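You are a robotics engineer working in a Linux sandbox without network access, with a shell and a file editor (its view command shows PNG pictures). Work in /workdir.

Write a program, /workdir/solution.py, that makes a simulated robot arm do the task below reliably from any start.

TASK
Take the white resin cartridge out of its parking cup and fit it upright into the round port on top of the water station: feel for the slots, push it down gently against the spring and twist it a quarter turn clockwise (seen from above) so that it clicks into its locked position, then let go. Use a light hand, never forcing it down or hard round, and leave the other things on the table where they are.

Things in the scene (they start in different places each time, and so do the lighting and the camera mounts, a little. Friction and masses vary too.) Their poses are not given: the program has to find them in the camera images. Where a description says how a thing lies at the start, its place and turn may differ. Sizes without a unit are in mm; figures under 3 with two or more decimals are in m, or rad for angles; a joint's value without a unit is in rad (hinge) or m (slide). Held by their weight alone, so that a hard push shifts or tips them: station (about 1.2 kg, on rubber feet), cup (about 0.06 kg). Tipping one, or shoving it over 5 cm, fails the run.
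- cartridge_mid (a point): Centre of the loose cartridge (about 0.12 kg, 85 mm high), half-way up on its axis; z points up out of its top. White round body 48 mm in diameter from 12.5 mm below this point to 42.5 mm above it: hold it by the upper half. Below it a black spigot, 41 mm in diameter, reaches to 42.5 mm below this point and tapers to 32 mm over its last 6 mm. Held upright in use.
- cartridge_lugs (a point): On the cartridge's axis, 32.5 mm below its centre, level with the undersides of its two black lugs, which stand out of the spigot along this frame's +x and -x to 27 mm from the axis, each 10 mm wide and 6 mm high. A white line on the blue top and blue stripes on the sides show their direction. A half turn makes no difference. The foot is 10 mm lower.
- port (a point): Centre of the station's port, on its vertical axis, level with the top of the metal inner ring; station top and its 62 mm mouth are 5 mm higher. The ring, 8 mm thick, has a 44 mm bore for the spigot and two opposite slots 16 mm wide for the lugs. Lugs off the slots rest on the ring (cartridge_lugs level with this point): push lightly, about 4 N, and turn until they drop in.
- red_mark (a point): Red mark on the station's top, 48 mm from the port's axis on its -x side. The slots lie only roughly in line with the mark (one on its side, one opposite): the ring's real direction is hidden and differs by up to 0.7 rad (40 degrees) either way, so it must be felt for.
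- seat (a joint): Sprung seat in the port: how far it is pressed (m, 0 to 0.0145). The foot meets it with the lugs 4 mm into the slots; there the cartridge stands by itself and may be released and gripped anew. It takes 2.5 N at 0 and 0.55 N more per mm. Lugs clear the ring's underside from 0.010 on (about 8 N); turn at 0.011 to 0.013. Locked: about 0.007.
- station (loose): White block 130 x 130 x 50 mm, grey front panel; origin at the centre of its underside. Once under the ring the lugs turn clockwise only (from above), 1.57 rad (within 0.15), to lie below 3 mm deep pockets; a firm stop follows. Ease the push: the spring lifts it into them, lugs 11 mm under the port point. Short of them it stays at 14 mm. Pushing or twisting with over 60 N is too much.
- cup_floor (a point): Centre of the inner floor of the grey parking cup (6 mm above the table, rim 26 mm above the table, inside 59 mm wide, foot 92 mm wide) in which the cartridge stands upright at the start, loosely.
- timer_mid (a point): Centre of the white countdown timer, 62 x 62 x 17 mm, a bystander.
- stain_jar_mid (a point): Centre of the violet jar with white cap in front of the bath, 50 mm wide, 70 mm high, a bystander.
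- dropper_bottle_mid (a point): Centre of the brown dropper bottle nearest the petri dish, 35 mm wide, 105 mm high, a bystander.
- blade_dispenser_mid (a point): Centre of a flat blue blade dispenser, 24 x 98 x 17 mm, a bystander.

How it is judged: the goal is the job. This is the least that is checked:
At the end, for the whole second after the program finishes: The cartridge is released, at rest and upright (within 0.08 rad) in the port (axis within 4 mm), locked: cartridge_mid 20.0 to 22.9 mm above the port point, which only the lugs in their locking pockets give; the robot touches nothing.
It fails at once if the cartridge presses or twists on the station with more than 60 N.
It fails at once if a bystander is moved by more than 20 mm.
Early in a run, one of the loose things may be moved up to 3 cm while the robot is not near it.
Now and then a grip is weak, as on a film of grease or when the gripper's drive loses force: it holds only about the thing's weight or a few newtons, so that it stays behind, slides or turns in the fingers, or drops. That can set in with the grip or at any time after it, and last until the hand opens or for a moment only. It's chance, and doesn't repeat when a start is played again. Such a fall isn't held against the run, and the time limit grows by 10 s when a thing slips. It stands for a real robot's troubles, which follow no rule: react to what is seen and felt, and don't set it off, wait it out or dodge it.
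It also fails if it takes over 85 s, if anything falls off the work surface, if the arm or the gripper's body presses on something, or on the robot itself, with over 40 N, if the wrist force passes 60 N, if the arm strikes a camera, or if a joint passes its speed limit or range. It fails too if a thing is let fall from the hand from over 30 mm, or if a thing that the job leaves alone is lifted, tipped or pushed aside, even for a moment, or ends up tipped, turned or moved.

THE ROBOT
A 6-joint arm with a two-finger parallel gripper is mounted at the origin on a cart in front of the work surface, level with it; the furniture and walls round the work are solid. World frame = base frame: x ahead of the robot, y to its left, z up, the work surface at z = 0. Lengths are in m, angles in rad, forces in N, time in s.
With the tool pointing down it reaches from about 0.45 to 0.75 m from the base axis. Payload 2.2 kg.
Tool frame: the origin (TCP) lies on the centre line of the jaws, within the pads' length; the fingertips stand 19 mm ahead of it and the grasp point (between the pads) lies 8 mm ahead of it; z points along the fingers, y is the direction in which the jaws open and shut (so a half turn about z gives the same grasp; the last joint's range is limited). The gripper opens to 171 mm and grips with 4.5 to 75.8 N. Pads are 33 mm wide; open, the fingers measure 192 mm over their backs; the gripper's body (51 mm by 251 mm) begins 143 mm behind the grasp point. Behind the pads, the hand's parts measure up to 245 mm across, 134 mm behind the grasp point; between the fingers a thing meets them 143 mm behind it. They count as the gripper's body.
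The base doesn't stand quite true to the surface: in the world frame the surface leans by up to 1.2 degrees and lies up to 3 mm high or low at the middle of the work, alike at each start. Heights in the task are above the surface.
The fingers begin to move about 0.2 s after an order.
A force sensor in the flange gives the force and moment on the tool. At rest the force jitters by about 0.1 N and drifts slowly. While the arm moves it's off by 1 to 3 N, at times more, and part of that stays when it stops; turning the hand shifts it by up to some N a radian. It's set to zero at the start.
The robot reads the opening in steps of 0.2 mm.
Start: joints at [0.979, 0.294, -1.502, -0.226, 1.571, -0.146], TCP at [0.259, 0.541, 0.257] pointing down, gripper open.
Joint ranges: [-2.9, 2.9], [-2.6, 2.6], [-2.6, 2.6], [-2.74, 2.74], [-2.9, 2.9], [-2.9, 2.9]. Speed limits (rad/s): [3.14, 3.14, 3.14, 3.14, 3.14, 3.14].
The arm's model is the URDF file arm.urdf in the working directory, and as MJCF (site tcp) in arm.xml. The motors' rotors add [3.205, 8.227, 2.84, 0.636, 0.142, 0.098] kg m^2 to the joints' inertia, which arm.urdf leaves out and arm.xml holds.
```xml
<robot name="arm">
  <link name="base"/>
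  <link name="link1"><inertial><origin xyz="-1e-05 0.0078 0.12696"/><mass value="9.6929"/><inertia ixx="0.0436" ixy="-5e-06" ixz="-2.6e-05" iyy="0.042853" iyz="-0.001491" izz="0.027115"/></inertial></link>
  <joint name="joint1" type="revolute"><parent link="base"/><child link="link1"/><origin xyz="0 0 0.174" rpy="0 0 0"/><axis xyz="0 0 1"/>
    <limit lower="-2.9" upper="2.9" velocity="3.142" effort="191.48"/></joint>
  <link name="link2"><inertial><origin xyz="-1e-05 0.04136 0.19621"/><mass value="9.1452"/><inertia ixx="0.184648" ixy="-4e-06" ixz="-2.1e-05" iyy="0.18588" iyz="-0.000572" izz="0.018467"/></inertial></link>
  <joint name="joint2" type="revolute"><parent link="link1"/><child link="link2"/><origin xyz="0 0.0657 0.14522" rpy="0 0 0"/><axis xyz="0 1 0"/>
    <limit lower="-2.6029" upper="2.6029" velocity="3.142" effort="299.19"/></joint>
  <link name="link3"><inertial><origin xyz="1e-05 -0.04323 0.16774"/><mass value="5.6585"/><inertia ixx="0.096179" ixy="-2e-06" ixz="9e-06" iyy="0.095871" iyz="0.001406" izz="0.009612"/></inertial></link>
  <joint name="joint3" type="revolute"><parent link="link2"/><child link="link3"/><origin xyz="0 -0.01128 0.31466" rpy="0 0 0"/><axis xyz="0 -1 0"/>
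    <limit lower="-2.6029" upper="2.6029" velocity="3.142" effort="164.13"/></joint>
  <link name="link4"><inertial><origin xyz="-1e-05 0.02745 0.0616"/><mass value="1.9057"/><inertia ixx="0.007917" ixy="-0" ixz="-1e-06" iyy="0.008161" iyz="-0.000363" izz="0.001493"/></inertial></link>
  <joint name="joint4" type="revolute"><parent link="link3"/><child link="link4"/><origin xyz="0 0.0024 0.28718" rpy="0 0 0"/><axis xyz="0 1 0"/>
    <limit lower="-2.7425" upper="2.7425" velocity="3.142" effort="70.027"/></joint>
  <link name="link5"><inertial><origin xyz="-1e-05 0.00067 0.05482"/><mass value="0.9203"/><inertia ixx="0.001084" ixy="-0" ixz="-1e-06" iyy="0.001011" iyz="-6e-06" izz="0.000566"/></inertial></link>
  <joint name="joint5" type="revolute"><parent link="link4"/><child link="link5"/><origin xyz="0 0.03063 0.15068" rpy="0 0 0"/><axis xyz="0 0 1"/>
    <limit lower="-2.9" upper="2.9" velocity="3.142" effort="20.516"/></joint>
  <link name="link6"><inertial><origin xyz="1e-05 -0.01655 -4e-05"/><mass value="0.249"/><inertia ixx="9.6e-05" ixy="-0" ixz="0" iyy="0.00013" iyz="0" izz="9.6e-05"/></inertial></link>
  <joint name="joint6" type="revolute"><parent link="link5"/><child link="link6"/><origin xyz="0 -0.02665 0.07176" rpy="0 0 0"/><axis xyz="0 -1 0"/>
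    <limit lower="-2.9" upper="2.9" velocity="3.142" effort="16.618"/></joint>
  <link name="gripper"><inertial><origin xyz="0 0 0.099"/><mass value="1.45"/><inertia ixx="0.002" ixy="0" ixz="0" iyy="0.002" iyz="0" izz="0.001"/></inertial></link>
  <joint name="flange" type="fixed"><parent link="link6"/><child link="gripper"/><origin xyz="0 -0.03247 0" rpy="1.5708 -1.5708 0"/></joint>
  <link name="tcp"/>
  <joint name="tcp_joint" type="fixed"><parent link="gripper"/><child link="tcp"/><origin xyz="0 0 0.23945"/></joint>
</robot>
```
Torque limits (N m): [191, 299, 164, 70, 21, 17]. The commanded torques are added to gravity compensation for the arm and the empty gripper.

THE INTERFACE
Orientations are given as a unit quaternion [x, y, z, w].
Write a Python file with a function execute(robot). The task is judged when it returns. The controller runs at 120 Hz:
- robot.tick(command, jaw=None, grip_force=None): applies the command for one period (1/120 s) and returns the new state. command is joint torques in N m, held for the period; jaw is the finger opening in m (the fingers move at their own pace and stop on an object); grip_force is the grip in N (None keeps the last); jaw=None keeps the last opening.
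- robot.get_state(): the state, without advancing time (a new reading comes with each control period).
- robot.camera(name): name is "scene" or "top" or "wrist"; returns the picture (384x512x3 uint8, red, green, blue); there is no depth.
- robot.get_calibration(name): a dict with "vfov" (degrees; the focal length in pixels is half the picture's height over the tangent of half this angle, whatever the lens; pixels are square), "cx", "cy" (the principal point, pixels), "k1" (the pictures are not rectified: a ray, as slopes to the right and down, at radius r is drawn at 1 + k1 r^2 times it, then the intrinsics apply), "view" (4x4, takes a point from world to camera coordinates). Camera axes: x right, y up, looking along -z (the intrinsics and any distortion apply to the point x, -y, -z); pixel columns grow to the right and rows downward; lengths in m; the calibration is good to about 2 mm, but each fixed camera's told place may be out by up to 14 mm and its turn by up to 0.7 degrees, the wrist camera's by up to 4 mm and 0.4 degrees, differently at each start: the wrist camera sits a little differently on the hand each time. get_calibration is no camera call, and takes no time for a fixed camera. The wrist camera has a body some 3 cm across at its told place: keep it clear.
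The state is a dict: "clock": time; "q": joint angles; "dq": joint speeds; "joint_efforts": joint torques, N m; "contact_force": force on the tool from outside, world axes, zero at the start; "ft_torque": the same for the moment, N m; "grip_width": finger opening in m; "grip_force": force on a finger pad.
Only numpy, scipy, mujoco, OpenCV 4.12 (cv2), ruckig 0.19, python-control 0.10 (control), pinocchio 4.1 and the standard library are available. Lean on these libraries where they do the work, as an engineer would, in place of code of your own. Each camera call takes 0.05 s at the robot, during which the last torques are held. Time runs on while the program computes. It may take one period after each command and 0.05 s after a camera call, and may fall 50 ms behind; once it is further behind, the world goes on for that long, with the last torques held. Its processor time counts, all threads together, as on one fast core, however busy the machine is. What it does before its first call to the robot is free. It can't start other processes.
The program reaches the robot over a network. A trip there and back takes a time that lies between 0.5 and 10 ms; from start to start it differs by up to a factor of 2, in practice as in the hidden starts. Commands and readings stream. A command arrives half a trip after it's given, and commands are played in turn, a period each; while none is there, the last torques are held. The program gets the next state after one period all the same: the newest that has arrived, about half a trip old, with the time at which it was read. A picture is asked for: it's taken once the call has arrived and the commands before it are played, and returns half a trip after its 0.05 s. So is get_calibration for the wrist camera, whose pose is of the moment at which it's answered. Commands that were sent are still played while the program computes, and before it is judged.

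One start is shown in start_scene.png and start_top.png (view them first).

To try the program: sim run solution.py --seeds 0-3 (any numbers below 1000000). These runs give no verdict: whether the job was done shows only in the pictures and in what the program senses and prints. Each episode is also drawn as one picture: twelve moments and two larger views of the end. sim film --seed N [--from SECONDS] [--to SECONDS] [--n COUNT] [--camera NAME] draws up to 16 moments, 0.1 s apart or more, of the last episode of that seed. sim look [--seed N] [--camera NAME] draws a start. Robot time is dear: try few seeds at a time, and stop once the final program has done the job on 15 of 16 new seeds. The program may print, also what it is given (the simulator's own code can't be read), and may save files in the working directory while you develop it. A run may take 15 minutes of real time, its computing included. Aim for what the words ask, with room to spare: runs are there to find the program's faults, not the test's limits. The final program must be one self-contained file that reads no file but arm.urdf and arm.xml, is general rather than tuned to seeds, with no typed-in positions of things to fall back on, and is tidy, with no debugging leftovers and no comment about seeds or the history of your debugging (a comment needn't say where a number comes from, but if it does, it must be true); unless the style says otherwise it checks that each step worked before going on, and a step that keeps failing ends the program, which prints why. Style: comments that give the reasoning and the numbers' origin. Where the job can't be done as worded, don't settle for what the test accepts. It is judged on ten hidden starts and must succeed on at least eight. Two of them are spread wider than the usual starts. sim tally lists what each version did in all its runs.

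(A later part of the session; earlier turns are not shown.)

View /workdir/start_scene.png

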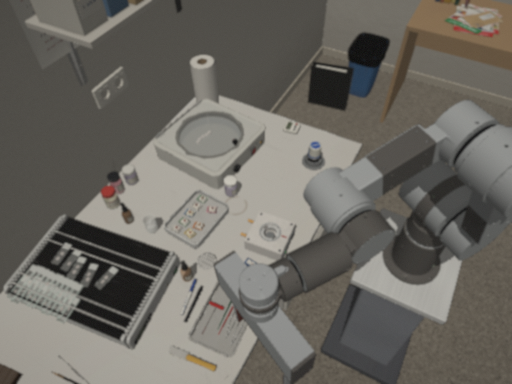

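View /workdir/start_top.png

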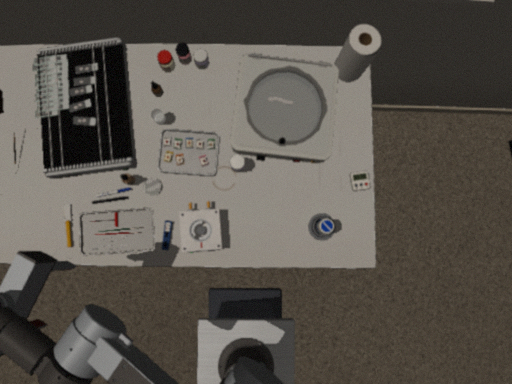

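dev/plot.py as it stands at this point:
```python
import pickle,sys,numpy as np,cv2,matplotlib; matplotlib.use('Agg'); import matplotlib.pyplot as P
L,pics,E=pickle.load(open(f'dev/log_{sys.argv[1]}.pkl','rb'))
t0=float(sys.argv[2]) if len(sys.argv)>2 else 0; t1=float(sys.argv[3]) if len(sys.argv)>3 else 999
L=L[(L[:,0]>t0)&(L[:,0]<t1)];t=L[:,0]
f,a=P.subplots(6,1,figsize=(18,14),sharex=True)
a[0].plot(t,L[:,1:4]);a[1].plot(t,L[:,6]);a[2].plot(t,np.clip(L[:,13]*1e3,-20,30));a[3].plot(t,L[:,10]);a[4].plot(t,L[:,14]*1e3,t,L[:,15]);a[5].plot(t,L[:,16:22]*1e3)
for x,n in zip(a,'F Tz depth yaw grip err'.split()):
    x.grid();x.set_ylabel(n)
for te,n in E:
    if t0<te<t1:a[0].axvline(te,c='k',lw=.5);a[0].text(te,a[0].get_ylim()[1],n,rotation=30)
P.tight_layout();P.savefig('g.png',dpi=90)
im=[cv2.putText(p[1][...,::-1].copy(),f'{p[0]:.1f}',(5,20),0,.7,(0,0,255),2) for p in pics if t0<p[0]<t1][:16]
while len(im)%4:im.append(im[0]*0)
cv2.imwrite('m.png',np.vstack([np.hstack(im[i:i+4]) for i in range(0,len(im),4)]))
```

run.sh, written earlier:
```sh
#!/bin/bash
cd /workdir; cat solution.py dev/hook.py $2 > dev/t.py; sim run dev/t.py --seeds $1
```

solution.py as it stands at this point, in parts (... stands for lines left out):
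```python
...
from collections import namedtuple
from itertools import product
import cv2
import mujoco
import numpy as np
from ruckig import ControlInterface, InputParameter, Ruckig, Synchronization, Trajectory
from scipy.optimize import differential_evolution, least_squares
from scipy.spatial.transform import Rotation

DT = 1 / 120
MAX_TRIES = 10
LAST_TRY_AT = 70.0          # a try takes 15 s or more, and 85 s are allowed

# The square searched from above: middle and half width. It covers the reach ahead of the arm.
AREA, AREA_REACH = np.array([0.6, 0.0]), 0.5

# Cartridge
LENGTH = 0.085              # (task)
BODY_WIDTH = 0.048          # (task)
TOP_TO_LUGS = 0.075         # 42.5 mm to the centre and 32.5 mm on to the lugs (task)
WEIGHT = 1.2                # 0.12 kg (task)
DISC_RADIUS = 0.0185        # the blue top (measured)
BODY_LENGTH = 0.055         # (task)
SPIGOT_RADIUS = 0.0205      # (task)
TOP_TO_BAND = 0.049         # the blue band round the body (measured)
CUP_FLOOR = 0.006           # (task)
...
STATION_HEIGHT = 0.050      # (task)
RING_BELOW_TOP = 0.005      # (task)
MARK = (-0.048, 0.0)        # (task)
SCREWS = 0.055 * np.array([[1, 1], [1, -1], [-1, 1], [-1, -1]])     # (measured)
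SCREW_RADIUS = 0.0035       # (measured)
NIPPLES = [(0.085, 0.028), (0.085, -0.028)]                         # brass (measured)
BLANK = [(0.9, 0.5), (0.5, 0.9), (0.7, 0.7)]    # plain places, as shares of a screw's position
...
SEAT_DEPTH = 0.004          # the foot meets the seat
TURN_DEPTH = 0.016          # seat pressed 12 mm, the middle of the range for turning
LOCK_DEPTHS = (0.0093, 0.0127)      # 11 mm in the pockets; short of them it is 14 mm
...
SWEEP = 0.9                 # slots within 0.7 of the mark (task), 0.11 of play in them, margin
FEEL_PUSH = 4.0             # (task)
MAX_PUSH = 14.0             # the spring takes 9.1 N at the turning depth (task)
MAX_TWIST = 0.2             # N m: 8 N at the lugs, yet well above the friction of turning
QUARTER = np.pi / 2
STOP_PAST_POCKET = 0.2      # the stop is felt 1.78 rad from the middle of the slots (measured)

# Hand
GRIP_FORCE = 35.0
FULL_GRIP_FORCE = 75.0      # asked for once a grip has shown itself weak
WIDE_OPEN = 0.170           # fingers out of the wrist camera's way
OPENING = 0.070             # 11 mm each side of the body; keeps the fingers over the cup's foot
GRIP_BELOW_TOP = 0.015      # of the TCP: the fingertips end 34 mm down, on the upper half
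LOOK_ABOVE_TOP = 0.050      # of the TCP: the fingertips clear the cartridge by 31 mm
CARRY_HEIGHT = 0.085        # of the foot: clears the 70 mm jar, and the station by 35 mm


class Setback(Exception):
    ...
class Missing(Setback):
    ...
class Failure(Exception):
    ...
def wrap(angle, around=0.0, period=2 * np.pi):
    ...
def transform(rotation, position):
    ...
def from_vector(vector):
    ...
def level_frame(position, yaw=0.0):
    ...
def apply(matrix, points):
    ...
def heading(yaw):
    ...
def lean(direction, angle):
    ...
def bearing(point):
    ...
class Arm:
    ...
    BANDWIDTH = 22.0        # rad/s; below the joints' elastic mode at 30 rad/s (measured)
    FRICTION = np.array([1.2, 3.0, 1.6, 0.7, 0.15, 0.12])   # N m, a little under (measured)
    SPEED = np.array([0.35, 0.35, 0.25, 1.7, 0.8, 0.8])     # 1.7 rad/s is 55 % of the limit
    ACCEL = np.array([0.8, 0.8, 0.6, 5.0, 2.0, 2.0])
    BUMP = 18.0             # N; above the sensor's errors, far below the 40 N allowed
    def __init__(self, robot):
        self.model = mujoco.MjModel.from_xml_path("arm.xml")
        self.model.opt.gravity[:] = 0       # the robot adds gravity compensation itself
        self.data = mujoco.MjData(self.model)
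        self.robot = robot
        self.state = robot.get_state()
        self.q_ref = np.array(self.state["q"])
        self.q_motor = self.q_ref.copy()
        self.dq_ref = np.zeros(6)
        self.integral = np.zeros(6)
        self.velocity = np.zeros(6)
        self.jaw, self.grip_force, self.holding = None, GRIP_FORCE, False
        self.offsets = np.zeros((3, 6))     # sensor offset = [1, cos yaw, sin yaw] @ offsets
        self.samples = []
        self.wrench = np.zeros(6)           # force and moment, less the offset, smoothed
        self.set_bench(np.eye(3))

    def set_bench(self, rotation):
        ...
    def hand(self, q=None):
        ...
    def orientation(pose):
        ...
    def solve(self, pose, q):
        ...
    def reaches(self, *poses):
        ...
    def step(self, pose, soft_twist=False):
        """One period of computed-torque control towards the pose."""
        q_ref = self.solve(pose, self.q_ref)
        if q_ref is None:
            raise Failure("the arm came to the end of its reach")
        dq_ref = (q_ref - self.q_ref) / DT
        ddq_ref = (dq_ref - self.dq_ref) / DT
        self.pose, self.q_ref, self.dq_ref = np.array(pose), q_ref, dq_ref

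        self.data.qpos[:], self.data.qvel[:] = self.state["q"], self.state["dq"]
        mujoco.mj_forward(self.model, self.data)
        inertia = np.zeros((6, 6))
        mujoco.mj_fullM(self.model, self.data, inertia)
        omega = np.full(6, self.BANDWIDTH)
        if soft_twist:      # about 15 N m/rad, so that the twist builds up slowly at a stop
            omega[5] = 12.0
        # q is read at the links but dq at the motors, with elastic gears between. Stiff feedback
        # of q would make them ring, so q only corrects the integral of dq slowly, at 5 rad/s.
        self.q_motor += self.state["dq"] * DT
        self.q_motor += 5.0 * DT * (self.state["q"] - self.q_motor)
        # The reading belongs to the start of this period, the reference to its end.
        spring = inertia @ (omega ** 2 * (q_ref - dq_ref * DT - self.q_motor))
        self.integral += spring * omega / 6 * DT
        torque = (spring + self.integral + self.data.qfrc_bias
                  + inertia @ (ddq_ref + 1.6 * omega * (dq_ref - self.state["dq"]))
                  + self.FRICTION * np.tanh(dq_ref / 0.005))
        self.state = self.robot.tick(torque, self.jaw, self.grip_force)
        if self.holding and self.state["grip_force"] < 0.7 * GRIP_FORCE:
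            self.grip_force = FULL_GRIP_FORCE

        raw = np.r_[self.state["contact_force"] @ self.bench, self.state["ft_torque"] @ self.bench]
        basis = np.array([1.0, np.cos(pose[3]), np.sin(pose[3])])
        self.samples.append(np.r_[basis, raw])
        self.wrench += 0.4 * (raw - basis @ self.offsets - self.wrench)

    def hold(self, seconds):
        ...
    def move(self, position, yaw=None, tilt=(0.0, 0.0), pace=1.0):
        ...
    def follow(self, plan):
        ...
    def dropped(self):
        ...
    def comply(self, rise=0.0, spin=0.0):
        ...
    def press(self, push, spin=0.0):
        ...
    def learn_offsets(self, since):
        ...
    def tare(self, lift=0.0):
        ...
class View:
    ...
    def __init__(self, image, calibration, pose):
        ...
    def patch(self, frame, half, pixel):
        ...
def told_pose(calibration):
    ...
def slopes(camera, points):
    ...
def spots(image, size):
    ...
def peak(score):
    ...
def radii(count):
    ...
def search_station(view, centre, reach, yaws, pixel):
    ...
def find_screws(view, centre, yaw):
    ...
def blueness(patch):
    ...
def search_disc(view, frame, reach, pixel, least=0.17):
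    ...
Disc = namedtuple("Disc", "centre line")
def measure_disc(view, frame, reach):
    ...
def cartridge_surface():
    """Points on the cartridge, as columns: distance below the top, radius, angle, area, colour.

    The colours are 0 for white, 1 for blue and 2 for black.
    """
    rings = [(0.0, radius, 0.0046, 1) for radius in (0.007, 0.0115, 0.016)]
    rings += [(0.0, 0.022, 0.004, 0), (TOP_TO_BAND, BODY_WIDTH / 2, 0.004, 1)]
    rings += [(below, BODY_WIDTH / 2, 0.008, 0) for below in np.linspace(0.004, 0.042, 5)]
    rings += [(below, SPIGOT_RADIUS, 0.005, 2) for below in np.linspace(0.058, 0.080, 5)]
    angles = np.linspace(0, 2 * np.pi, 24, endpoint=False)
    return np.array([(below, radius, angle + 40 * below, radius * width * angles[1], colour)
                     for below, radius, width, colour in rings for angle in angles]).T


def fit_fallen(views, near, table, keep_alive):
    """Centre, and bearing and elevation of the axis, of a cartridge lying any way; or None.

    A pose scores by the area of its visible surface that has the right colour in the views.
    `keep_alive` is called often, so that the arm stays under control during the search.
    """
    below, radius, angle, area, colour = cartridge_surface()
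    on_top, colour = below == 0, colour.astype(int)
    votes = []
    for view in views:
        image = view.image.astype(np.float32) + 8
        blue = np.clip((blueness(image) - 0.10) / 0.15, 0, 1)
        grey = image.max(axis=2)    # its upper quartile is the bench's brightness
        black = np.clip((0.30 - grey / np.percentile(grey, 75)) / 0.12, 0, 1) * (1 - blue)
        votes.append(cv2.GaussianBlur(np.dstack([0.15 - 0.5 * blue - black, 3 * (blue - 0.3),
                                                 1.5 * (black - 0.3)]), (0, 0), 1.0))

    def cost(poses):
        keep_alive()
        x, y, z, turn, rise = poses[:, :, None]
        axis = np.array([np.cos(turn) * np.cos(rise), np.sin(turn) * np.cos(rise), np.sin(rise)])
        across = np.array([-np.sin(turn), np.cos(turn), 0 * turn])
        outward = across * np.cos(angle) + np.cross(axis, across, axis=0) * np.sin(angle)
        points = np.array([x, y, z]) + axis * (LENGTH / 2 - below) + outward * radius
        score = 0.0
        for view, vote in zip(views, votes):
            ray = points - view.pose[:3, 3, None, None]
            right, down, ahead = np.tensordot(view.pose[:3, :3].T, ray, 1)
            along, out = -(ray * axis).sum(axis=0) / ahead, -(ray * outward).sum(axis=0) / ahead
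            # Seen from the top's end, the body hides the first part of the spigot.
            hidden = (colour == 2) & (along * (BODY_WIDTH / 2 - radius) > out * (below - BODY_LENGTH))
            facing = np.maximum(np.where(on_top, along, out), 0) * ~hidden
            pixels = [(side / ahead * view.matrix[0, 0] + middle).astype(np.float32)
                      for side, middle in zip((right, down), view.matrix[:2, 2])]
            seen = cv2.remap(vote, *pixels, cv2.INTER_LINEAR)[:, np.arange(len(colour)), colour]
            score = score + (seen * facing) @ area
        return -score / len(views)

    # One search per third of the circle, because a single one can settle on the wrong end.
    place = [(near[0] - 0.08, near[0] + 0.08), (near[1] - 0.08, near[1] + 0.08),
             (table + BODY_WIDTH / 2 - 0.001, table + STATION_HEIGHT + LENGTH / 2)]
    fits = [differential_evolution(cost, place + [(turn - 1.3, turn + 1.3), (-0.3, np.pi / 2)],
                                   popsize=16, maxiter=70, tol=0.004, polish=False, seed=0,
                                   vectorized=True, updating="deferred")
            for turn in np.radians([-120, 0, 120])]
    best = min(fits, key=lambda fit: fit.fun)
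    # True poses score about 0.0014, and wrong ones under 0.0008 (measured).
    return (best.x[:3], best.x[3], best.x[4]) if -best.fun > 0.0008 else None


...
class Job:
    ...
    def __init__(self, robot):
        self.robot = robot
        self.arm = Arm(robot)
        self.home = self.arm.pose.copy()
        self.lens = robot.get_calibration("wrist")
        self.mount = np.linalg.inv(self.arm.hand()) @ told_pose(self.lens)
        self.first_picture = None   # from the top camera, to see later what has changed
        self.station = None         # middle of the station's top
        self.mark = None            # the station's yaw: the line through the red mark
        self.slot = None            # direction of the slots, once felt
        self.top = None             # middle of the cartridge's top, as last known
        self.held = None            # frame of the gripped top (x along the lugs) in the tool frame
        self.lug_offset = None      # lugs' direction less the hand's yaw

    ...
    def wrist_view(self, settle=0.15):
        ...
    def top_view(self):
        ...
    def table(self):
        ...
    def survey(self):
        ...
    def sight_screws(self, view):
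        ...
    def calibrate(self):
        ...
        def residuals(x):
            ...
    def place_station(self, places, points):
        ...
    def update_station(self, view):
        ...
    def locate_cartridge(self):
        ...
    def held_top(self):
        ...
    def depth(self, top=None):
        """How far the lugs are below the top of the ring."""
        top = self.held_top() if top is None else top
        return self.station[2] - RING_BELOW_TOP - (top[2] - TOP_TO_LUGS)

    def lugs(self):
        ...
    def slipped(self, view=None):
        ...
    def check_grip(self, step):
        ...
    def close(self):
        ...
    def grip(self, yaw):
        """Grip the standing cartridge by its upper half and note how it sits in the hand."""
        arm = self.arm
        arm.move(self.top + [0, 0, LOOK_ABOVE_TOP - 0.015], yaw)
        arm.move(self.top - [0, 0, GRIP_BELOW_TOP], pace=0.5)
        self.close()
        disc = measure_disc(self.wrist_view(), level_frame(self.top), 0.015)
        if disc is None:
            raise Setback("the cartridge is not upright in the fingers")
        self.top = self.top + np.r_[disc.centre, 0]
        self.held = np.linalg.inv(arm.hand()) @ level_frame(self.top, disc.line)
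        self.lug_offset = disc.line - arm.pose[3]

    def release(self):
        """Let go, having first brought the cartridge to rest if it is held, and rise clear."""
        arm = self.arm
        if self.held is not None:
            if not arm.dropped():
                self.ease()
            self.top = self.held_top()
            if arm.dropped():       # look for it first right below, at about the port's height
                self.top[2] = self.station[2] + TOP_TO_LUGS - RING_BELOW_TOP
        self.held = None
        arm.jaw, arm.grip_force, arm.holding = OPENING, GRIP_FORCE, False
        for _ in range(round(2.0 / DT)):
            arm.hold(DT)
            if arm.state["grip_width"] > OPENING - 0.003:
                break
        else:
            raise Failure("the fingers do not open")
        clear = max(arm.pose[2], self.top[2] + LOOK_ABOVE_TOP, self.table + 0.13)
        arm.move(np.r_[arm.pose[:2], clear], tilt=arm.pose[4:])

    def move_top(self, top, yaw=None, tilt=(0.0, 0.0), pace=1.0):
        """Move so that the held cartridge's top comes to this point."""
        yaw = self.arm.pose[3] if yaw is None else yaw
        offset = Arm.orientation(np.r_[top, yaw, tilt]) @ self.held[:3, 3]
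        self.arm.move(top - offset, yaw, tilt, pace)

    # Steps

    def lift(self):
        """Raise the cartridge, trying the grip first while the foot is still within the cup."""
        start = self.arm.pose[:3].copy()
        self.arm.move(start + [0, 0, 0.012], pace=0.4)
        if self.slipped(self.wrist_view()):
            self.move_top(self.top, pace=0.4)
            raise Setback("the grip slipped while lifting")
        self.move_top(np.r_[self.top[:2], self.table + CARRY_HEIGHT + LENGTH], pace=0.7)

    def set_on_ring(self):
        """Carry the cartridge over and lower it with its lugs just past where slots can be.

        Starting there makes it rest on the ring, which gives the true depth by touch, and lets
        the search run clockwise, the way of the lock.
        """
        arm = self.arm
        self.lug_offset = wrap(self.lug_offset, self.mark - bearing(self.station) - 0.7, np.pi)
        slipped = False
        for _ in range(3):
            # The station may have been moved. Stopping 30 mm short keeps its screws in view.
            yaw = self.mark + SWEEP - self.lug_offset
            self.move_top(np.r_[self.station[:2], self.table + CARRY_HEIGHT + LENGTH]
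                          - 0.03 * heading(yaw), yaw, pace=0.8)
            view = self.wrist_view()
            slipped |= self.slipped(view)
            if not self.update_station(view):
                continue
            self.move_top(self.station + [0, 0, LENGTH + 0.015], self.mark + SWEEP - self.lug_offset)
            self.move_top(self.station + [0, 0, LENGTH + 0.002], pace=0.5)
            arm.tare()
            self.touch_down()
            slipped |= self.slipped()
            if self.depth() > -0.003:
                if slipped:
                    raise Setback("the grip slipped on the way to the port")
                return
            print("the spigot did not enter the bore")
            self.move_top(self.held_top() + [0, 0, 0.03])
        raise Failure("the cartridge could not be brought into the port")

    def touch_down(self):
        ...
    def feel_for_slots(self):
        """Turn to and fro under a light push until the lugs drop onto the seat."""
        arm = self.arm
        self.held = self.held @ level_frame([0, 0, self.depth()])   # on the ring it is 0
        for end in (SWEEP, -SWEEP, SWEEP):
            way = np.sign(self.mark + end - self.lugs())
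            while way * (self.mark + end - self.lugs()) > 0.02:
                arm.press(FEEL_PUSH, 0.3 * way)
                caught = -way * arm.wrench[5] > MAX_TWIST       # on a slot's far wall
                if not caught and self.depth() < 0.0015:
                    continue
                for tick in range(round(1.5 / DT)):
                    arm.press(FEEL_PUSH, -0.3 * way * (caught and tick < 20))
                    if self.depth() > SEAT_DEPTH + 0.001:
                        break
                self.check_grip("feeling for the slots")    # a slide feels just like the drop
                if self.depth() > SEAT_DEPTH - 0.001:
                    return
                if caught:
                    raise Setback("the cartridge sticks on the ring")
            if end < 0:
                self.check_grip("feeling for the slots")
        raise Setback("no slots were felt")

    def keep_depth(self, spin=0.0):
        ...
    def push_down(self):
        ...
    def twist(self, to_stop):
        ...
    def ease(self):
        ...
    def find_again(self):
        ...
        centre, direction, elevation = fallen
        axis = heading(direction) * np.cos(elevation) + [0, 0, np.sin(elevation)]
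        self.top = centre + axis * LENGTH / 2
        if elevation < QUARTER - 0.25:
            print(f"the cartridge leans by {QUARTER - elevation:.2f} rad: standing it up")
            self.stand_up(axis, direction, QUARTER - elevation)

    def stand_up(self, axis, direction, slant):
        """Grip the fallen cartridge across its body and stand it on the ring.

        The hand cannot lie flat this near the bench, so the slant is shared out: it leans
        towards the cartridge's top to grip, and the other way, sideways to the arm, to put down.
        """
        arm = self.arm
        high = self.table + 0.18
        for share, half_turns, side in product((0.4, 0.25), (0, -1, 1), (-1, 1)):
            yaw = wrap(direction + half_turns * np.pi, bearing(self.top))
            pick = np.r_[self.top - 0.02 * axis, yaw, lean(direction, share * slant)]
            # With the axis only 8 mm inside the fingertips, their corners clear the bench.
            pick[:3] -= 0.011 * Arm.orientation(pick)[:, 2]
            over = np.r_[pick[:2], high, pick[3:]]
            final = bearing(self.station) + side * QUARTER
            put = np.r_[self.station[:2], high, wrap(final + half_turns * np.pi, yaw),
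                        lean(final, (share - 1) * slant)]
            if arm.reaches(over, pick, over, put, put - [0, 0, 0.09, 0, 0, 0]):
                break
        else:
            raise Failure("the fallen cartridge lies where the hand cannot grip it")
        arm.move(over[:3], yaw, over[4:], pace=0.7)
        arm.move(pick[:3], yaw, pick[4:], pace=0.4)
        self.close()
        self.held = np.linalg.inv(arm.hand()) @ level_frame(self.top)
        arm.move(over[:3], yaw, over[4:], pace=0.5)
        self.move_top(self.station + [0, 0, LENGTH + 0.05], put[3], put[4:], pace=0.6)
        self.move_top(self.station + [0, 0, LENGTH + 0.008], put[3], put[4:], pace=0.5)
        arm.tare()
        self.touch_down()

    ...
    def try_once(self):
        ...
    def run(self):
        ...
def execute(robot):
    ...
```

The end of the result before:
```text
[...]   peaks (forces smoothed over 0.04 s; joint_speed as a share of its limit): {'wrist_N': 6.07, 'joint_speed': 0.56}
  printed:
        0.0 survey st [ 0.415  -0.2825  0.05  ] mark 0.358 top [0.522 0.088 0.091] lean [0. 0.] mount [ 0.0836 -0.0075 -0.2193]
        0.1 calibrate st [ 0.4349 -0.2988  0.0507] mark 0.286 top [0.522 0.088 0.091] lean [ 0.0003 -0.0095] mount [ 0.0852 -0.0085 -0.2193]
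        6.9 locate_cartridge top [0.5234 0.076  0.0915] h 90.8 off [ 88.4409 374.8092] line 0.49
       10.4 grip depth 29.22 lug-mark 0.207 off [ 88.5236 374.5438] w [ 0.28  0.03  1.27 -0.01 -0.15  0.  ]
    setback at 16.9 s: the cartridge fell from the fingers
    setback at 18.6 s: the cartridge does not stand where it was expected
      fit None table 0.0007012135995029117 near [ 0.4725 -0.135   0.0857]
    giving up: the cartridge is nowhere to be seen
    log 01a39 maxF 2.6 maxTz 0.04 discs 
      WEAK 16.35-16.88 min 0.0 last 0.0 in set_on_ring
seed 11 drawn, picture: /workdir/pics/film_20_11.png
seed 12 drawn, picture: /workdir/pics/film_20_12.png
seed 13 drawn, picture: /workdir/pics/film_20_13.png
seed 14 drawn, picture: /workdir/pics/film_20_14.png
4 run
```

```bash
cd /workdir; python3 dev/plot.py 01a39 14
```

View /workdir/m.png

```bash
cd /workdir; sim film --seed 13 --from 27 --to 46 --n 12 --camera scene
```

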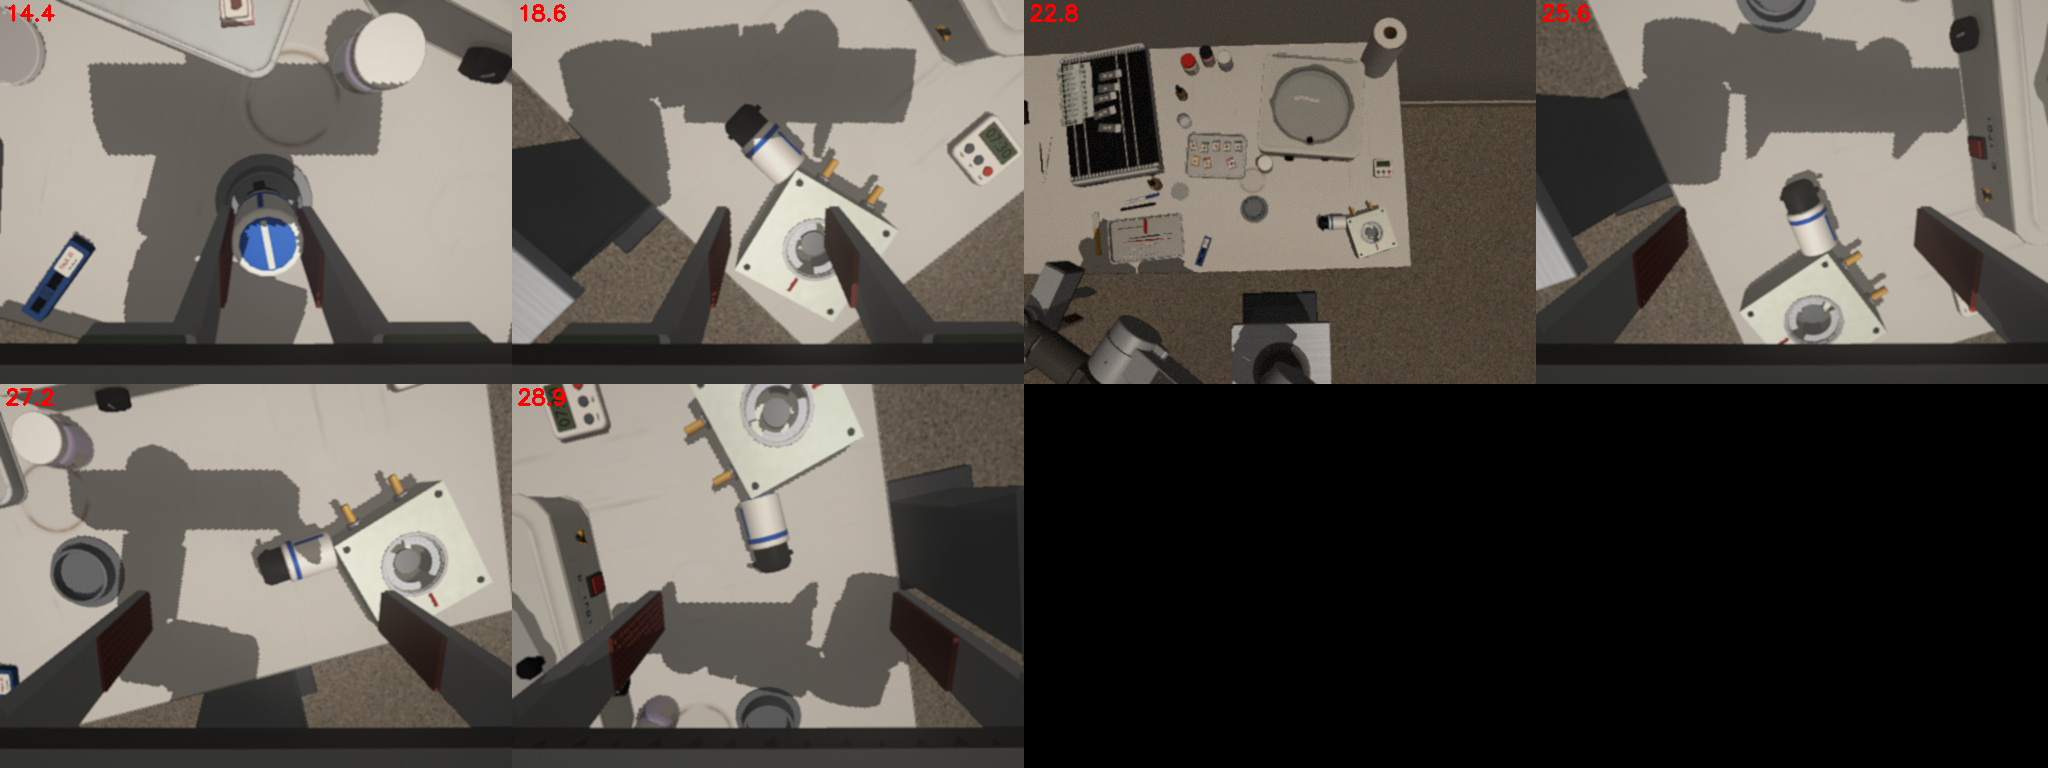

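```text
picture: /workdir/pics/part_0_13.png
```

```bash
cd /workdir; cat > dev/tf2.py <<'E'
import sys,pickle,time; sys.path.insert(0,'.'); import solution as S; from solution import *
np.set_printoptions(precision=4,suppress=True)
de=S.differential_evolution
def d2(*a,**k):
    r=de(*a,**k); print('   ',round(-r.fun*1e6),r.x,r.nit); return r
S.differential_evolution=d2
for k in sys.argv[1:]:
    L,p,E=pickle.load(open(f'dev/log_{k}.pkl','rb')); i=[n for n,x in enumerate(p) if x[2]['vfov']<55][-1]
    V=[View(*x[1:4]) for x in p[i+1:i+4]]; tab=p[i+1][4][2]-.05; print(k); fit_fallen(V,p[i+1][6],tab,lambda:0)
    print('  empty place'); fit_fallen(V,p[i+1][6]+[0,.19,0],tab,lambda:0)
E
python3 dev/tf2.py 01a39 34ff5 bbb42
```

View /workdir/pics/part_0_13.png

```text
01a39
    160 [ 0.4712 -0.1804  0.0237 -1.5272  0.0061] 56
    -15 [ 0.4792 -0.1724  0.0238 -1.3    -0.298 ] 70
    -237 [ 0.4516 -0.1533  0.0363  2.9665  0.1733] 60
  empty place
    126 [ 0.4298  0.0146  0.0932 -2.3595 -0.2985] 70
    139 [0.5306 0.1339 0.0238 1.0157 1.0898] 70
    140 [0.5288 0.1347 0.024  1.025  1.0931] 70
34ff5
    842 [ 0.5324 -0.1306  0.046  -1.6424 -0.286 ] 51
    1113 [ 0.5373 -0.0783  0.0676  1.2994  0.3148] 65
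    1352 [ 0.5372 -0.0779  0.0705  1.4825  0.3388] 43
  empty place
    435 [ 0.4783  0.0425  0.0959 -2.2791 -0.2994] 58
    347 [0.4868 0.1526 0.0348 0.9844 0.3988] 36
    347 [0.4856 0.1566 0.0309 0.9925 0.4136] 40
bbb42
    664 [ 0.58   -0.2398  0.0263 -1.2792 -0.025 ] 47
    665 [ 0.5797 -0.2397  0.0261 -1.2908 -0.0374] 54
    956 [ 0.5643 -0.1846  0.0279  1.8433  0.0056] 50
  empty place
    335 [ 0.658  -0.0447  0.0479 -2.7039 -0.2996] 64
    114 [0.6536 0.0375 0.0265 1.2961 0.2683] 70
    156 [0.6645 0.0539 0.0262 1.0855 1.0413] 70
```

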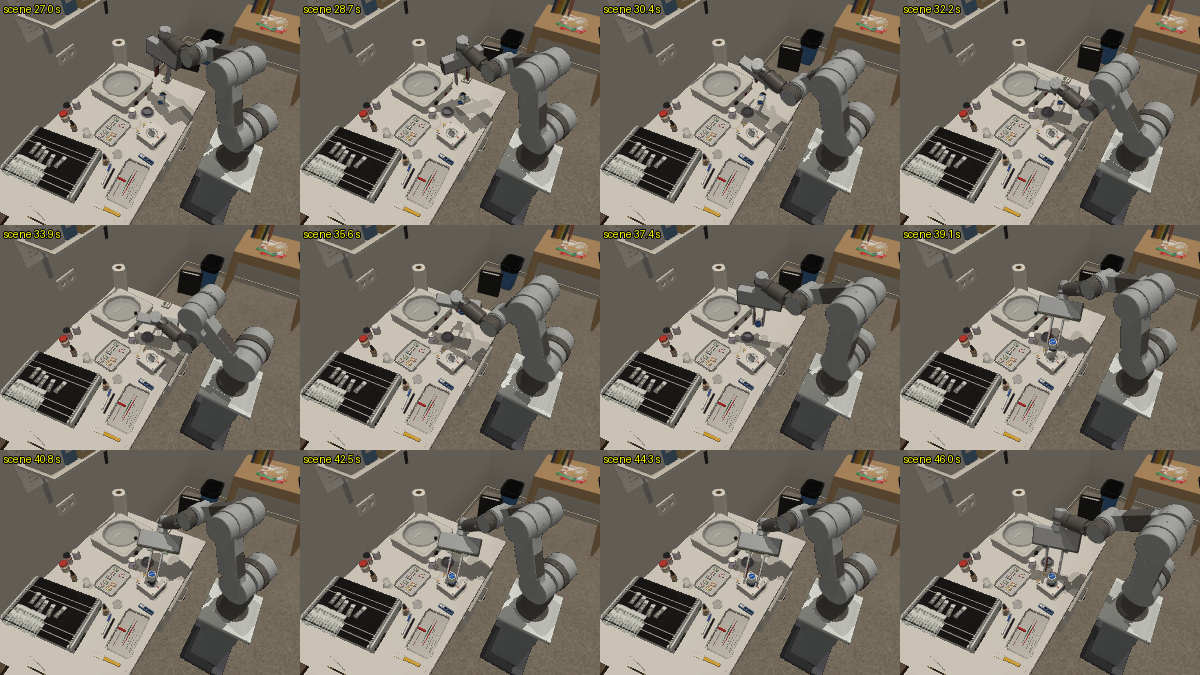

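```bash
cd /workdir; sed -i 's|(0.30 - grey / np.percentile(grey, 75)) / 0.12|(0.40 - grey / np.percentile(grey, 75)) / 0.14|' solution.py; python3 dev/tf2.py 01a39 34ff5 bbb42
```

```text
01a39
    841 [ 0.4724 -0.1801  0.0237 -1.5248  0.0031] 53
    478 [ 0.4787 -0.1233  0.0237  1.2963 -0.077 ] 52
    534 [ 0.4698 -0.1238  0.0237  1.6223 -0.0699] 46
  empty place
    569 [ 0.3926  0.0717  0.0454 -2.3664 -0.2924] 57
    472 [0.4443 0.1347 0.0286 0.8094 0.3106] 39
    472 [0.4448 0.1343 0.0292 0.8111 0.3169] 54
34ff5
    882 [ 0.5323 -0.1315  0.047  -1.6437 -0.2377] 44
    1154 [ 0.5376 -0.0784  0.0682  1.2999  0.3142] 53
    1407 [ 0.5374 -0.0781  0.0704  1.4814  0.3312] 48
  empty place
    670 [ 0.4527  0.0778  0.0691 -2.2788 -0.299 ] 47
    628 [0.4911 0.1635 0.0534 0.7067 0.2198] 45
    625 [0.4926 0.1553 0.0662 0.8517 0.3322] 48
bbb42
    1026 [ 0.5803 -0.2395  0.0263 -1.278  -0.0278] 45
    1027 [ 0.5799 -0.2397  0.0263 -1.2866 -0.034 ] 45
    1274 [ 0.5648 -0.1847  0.0269  1.8306  0.003 ] 42
  empty place
    513 [ 0.5051  0.0196  0.0292 -2.4138 -0.299 ] 61
    296 [0.5698 0.0508 0.0478 0.9144 0.4077] 48
    426 [ 0.559  -0.0549  0.0956  3.3937 -0.1674] 56
```

```bash
cd /workdir; python3 - <<'E'
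s=open('solution.py').read()
s=s.replace("""    rings += [(0.0, 0.022, 0.004, 0), (TOP_TO_BAND, BODY_WIDTH / 2, 0.004, 1)]
""","""    rings += [(0.0, 0.022, 0.004, 0)]
    # The 4 mm band counts threefold: it tells the spigot from other dark things.
    rings += [(TOP_TO_BAND, BODY_WIDTH / 2, 0.012, 1)]
""")
open('solution.py','w').write(s)
E
python3 dev/tf2.py 01a39 34ff5 bbb42
```

```text
01a39
    1444 [ 0.4711 -0.1802  0.0237 -1.5336 -0.0013] 52
    909 [ 0.4784 -0.1731  0.0246 -1.2998 -0.255 ] 64
    173 [ 0.446  -0.1569  0.0324  3.3939  0.1145] 55
  empty place
    79 [ 0.5234  0.1349  0.0929 -2.6099 -0.2986] 70
    288 [ 0.4527  0.1234  0.0929  0.1519 -0.2739] 63
    219 [0.441  0.1347 0.0238 0.9798 0.215 ] 54
34ff5
    579 [ 0.5326 -0.1306  0.0477 -1.6356 -0.2953] 47
    1578 [ 0.5364 -0.0756  0.0737  1.2998  0.4131] 65
    2000 [ 0.5372 -0.0774  0.0716  1.4838  0.3301] 41
  empty place
    301 [ 0.4525  0.0781  0.0697 -2.2882 -0.2996] 69
    454 [0.496  0.1473 0.0752 0.8439 0.2268] 49
    453 [0.4983 0.1418 0.0806 0.8441 0.2281] 46
bbb42
    701 [ 0.58   -0.2391  0.0261 -1.283  -0.0505] 47
    701 [ 0.5798 -0.2396  0.0262 -1.2903 -0.036 ] 58
    1926 [ 0.5645 -0.1844  0.0286  1.842   0.0111] 52
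  empty place
    148 [ 0.5481 -0.0509  0.0952 -2.4275 -0.2997] 70
    42 [0.5688 0.0512 0.0459 0.9305 0.338 ] 70
    43 [0.5688 0.051  0.0463 0.9335 0.342 ] 70
```

```bash
cd /workdir; python3 - <<'E'
s=open('solution.py').read()
def rep(a,b):
    global s
    assert a in s,a
    s=s.replace(a,b)
rep("True poses score about 0.0014, and wrong ones under 0.0008 (measured).","True poses score 0.0014 or more, and other things 0.0007 or less (measured).")
rep("-best.fun > 0.0008","-best.fun > 0.0009")
rep('''self.jaw, self.grip_force)
        if self.holding and self.state["grip_force"] < 0.7 * GRIP_FORCE:
            self.grip_force = FULL_GRIP_FORCE
''','''self.jaw, GRIP_FORCE)
''')
rep("        self.jaw, self.grip_force, self.holding = None, GRIP_FORCE, False\n","        self.jaw, self.holding = None, False\n")
rep("arm.jaw, arm.grip_force, arm.holding = OPENING, GRIP_FORCE, False","arm.jaw, arm.holding = OPENING, False")
rep("GRIP_FORCE = 35.0\nFULL_GRIP_FORCE = 75.0      # asked for once a grip has shown itself weak\n","GRIP_FORCE = 35.0           # ample for the 9 N push\n")
rep("LAST_TRY_AT = 70.0          # a try takes 15 s or more, and 85 s are allowed","LAST_TRY_AT = 78.0          # a try takes 12 s or more; 85 s are allowed, 95 s after a slip")
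rep('''        """How far the lugs are below the top of the ring."""
        top = self.held_top() if top is None else top
''','''        """How far the lugs are below the top of the ring, by default those of the held cartridge."""
        top = self.held_top() + [0, 0, self.depth_error] if top is None else top
''')
rep("        self.lug_offset = None ","        self.depth_error = 0.0      # of the depth by sight, found by touching the ring\n        self.lug_offset = None ")
rep("        self.held = None\n        arm.jaw","        self.held, self.depth_error = None, 0.0\n        arm.jaw")
rep("        self.held = self.held @ level_frame([0, 0, self.depth()])   # on the ring it is 0\n","        self.depth_error = self.depth()     # on the ring the true depth is 0\n        dropping = 0.0015                   # deeper than the ring is uneven\n")
rep("self.depth() < 0.0015:","self.depth() < dropping:")
rep('''                    raise Setback("the cartridge sticks on the ring")
''','''                    raise Setback("the cartridge sticks on the ring")
                dropping = self.depth() + 0.0007    # only on a slot's edge so far: turn on
''')
a=s.index("    def lift"); b=s.index("    def set_on_ring")
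s=s[:a]+'''    def lift(self):
        """Raise the cartridge, and put it back if the grip shows itself weak.

        The first look comes while the foot is still within the cup, where no fall can harm.
        """
        for height, pace in ((self.top[2] + 0.012, 0.4), (self.table + CARRY_HEIGHT + LENGTH, 0.7)):
            self.move_top(np.r_[self.top[:2], height], pace=pace)
            if self.slipped(self.wrist_view()) or self.arm.state["grip_force"] < GRIP_FORCE / 2:
                self.move_top(self.top, pace=0.4)
                raise Setback("the grip was weak while lifting")

'''+s[b:]
rep('''        arm.move(self.top - [0, 0, GRIP_BELOW_TOP], pace=0.5)
''','''        # No lower than in the cup, so that the fingertips stay above the station's top.
        height = max(self.top[2], self.table + CUP_FLOOR + LENGTH) - GRIP_BELOW_TOP
        arm.move(np.r_[self.top[:2], height], pace=0.5)
''')
rep('''        for share, half_turns, side in product((0.4, 0.25), (0, -1, 1), (-1, 1)):
            yaw = wrap(direction + half_turns * np.pi, bearing(self.top))
            pick = np.r_[self.top - 0.02 * axis, yaw''','''        for below, share, half_turns, side in product((0.02, 0.035), (0.4, 0.25), (0, 1), (-1, 1)):
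            yaw = wrap(direction + half_turns * np.pi, bearing(self.top))
            pick = np.r_[self.top - below * axis, yaw''')
rep("            if arm.reaches(over, pick, over, put, put - [0, 0, 0.09, 0, 0, 0]):","            if self.clears_station(pick) and arm.reaches(over, pick, over, put,\n                                                         put - [0, 0, 0.09, 0, 0, 0]):")
rep('''    def stand_up(''','''    def clears_station(self, pose):
        """Whether the open fingers' edges are outside the station's block, by 2 mm or more."""
        across = np.array([BODY_WIDTH / 2, OPENING / 2 + 0.011])
        edges = list(product((-0.0165, 0.0165), np.r_[across, -across], np.linspace(-0.05, 0.019, 8)))
        to_station = np.linalg.inv(level_frame(self.station, self.mark))
        local = apply(to_station @ transform(Arm.orientation(pose), pose[:3]), edges)
        return not np.any((np.abs(local[:, :2]).max(axis=1) < 0.067) & (local[:, 2] < 0.002))

    def stand_up(''')
open('solution.py','w').write(s)
E
cat > dev/inj_mid.py <<'E'
_t=[None]
def _inject(job,name):
    if name==_WHEN and _t[0] is None:_t[0]=job.arm.state['clock']+_AFTER
def _grip(j,g):
    if _t[0] and _t[0]<_J[0].arm.state['clock']<_t[0]+.5 and j==0:return .0485,g
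    return j,g
E
f(){ grep -v -e survey -e calibrate -e drawn -e printed -e ' grip depth' | cut -c1-170; }
dev/run.sh 14 dev/inj_drop.py | f
(cat dev/inj_mid.py; echo "_WHEN,_AFTER='twist',1.0") > dev/i.py; dev/run.sh 15 dev/i.py | f
(cat dev/inj_mid.py; echo "_WHEN,_AFTER='push_down',0.55") > dev/i.py; dev/run.sh 16 dev/i.py | f
(cat dev/inj_mid.py; echo "_WHEN,_AFTER='feel_for_slots',0.6") > dev/i.py; dev/run.sh 17 dev/i.py | f
```

```text
seed 14: ran (65.74 s, 0.16 s of it while the program computed)
  peaks (forces smoothed over 0.04 s; joint_speed as a share of its limit): {'wrist_N': 7.88, 'joint_speed': 0.56}
        6.9 locate_cartridge top [0.5235 0.076  0.0919] h 91.5 off [ 88.6219 374.7356] line 0.50
    setback at 17.0 s: the cartridge fell from the fingers
    setback at 18.7 s: the cartridge does not stand where it was expected
      fit (array([ 0.4685, -0.1808,  0.0235]), np.float64(-1.5092739913992448), np.float64(0.019886059413612656)) table 0.0004409215481253406 near [ 0.47   -0.135   0.085
    the cartridge leans by 1.55 rad: standing it up
       30.5 stand_up top [ 0.4711 -0.2232  0.0239] depth -3.4 off [ 0.5676 -0.4164] w [-0.7  0.5  4.1 -0.7  0.8 -0.3]
       18.7 find_again top [ 0.4711 -0.2232  0.0239] depth -3.4 off [ 0.5676 -0.4164] w [-0.7  0.5  4.1 -0.7  0.8 -0.3]
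       43.4 ease depth -3.54 lug-mark -2.274 off [ 0.4401 -0.2988] w [-0.19 -0.94  1.49 -0.41  0.28  0.08]
       45.2 locate_cartridge top [ 0.4348 -0.2989  0.1208] h 120.3 off [-0.1861  0.0562] line -0.01
       52.6 feel_for_slots depth 5.09 lug-mark 0.236 off [ 0.3514 -0.4394] w [-0.17 -0.14  2.75 -0.07 -0.1   0.01]
       55.5 push_down depth 15.74 lug-mark 0.236 off [ 0.3746 -0.4563] w [-0.31  0.21  8.76  0.12  0.11  0.01]
       56.5 twist depth 16.00 lug-mark -1.368 off [-0.5717 -0.0642] w [ 0.55  0.24  9.19 -0.04  0.02  0.02]
       60.0 ease depth 10.90 lug-mark -1.368 off [-0.6525 -0.0103] w [ 1.17 -1.18  1.37 -0.45 -0.34  0.02]
       62.3 locate_cartridge top [ 0.4347 -0.2988  0.1099] h 109.4 off [-0.2418  0.2576] line -1.09
    locked: turned 1.60 rad, lugs 10.6 mm deep
    log 01a39 maxF 9.7 maxTz 0.27 discs 
      WEAK 16.50-17.03 min 0.0 last 0.0 in set_on_ring
1 run
seed 15: ran (49.18 s, 0.07 s of it while the program computed)
  peaks (forces smoothed over 0.04 s; joint_speed as a share of its limit): {'wrist_N': 8.15, 'joint_speed': 0.57}
    the views of the station disagree
       10.9 locate_cartridge top [ 0.5263 -0.0046  0.0942] h 89.8 off [ 52.2569 173.6161] line -0.86
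       18.6 set_on_ring depth 0.58 lug-mark 0.900 off [ 0.5329 -0.4039] w [-0.53  0.21  4.25  0.07  0.21  0.01]
       24.3 feel_for_slots depth 5.06 lug-mark 0.128 off [0.223  0.0414] w [ 0.5  -0.18  2.84 -0.02 -0.13  0.  ]
       28.1 push_down depth 15.73 lug-mark 0.128 off [0.284  0.0297] w [ 0.04  0.23  8.34  0.22  0.   -0.01]
    the cartridge slid -1.0 mm and turned +0.28 rad in the fingers
    setback at 32.6 s: the grip slipped while twisting
       32.6 ease depth 16.19 lug-mark -1.201 off [-0.0501  0.56  ] w [ 1.45 -0.81  1.18 -0.11 -0.35  0.01]
       34.4 locate_cartridge top [ 0.4741 -0.1786  0.1103] h 105.9 off [ 0.0707 -0.3657] line -1.56
       39.2 push_down depth 15.77 lug-mark -1.196 off [ 0.2769 -0.4136] w [-1.5   1.25  8.32  0.33  0.38  0.03]
       39.5 twist depth 15.96 lug-mark -1.489 off [ 0.0948 -0.5052] w [ 0.03  0.24  8.34 -0.01 -0.01 -0.02]
       43.3 ease depth 11.23 lug-mark -1.489 off [-0.336  -0.3121] w [ 1.43 -0.32  1.1  -0.4  -0.46 -0.01]
       45.7 locate_cartridge top [ 0.4735 -0.1785  0.1129] h 108.5 off [-0.5132 -0.1924] line 1.29
    locked: turned 1.62 rad, lugs 11.5 mm deep
    log 3cd9d maxF 9.3 maxTz 0.2 discs 
      WEAK 30.37-30.88 min 0.0 last 24.0 in twist
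1 run
seed 16: ran (45.88 s, 0.18 s of it while the program computed)
  peaks (forces smoothed over 0.04 s; joint_speed as a share of its limit): {'wrist_N': 7.82, 'joint_speed': 0.55}
        6.3 locate_cartridge top [ 0.4822 -0.2885  0.0932] h 90.2 off [ -40.014  -211.7126] line 0.98
       14.9 set_on_ring depth 0.38 lug-mark 0.900 off [ 0.5871 -0.0692] w [-0.36 -0.08  4.24  0.06  0.17 -0.  ]
       21.7 feel_for_slots depth 5.08 lug-mark -0.392 off [ 0.0446 -0.2766] w [ 0.25 -0.08  2.96 -0.06 -0.05 -0.  ]
    the cartridge slid +19.3 mm and turned -0.02 rad in the fingers
    setback at 28.2 s: the grip slipped while pushing down
       28.2 ease depth -2.45 lug-mark -0.415 off [-1.7513  0.4442] w [-0.07 -0.11  0.76 -0.   -0.    0.01]
       29.8 locate_cartridge top [ 0.5225 -0.076   0.1182] h 115.3 off [0.3433 0.6511] line -0.59
       35.7 push_down depth 15.69 lug-mark -0.458 off [0.3562 0.4157] w [-1.56  0.71  8.14  0.2   0.47 -0.  ]
       36.8 twist depth 16.03 lug-mark -2.062 off [-0.303  0.915] w [-0.1   0.44  8.67  0.06  0.01  0.04]
       40.2 ease depth 11.68 lug-mark -2.062 off [-0.5576  1.0549] w [ 1.3  -0.5   1.27 -0.08 -0.51  0.02]
       42.4 locate_cartridge top [ 0.5217 -0.0758  0.1116] h 108.7 off [-0.5407  0.8422] line 0.96
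    locked: turned 1.60 rad, lugs 11.3 mm deep
    log cf318 maxF 9.2 maxTz 0.05 discs 
      WEAK 28.10-28.43 min 0.0 last 0.0 in push_down
1 run
seed 17: ran (52.61 s, 0.11 s of it while the program computed)
  peaks (forces smoothed over 0.04 s; joint_speed as a share of its limit): {'wrist_N': 7.9, 'joint_speed': 0.55}
    the views of the station disagree
       10.8 locate_cartridge top [0.4935 0.0661 0.0958] h 91.2 off [ -0.4682 228.4895] line 0.95
       19.7 set_on_ring depth -0.04 lug-mark 0.900 off [ 0.5593 -0.2487] w [-0.1   0.33  4.11  0.08  0.14  0.01]
    the cartridge slid +2.9 mm and turned +0.10 rad in the fingers
    setback at 28.0 s: the grip slipped while feeling for the slots
       28.0 ease depth -1.38 lug-mark 0.628 off [-0.5838  0.3691] w [ 0.36 -0.38  1.4  -0.05 -0.09 -0.  ]
       29.7 locate_cartridge top [ 0.493  -0.1621  0.1246] h 120.0 off [-0.9231  0.2709] line 0.51
       35.6 feel_for_slots depth 5.07 lug-mark -0.545 off [-0.7388  0.373 ] w [-0.42  0.13  2.84  0.02 -0.03 -0.02]
       42.4 push_down depth 15.73 lug-mark -0.545 off [-0.5729  0.3162] w [-1.05  0.3   8.69  0.2   0.2  -0.01]
       43.5 twist depth 16.07 lug-mark -2.148 off [-0.6138  0.4494] w [-0.54  0.1   9.29  0.17 -0.02  0.01]
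       46.9 ease depth 10.92 lug-mark -2.148 off [-0.9753  0.4551] w [ 1.48 -1.19  1.36 -0.21 -0.71 -0.01]
       49.2 locate_cartridge top [ 0.4926 -0.1618  0.1135] h 109.0 off [-1.2857  0.4637] line 0.88
    locked: turned 1.61 rad, lugs 11.0 mm deep
    log 3b4bd maxF 9.9 maxTz 0.05 discs 
      WEAK 26.07-26.57 min 0.0 last 25.9 in feel_for_slots
1 run
```

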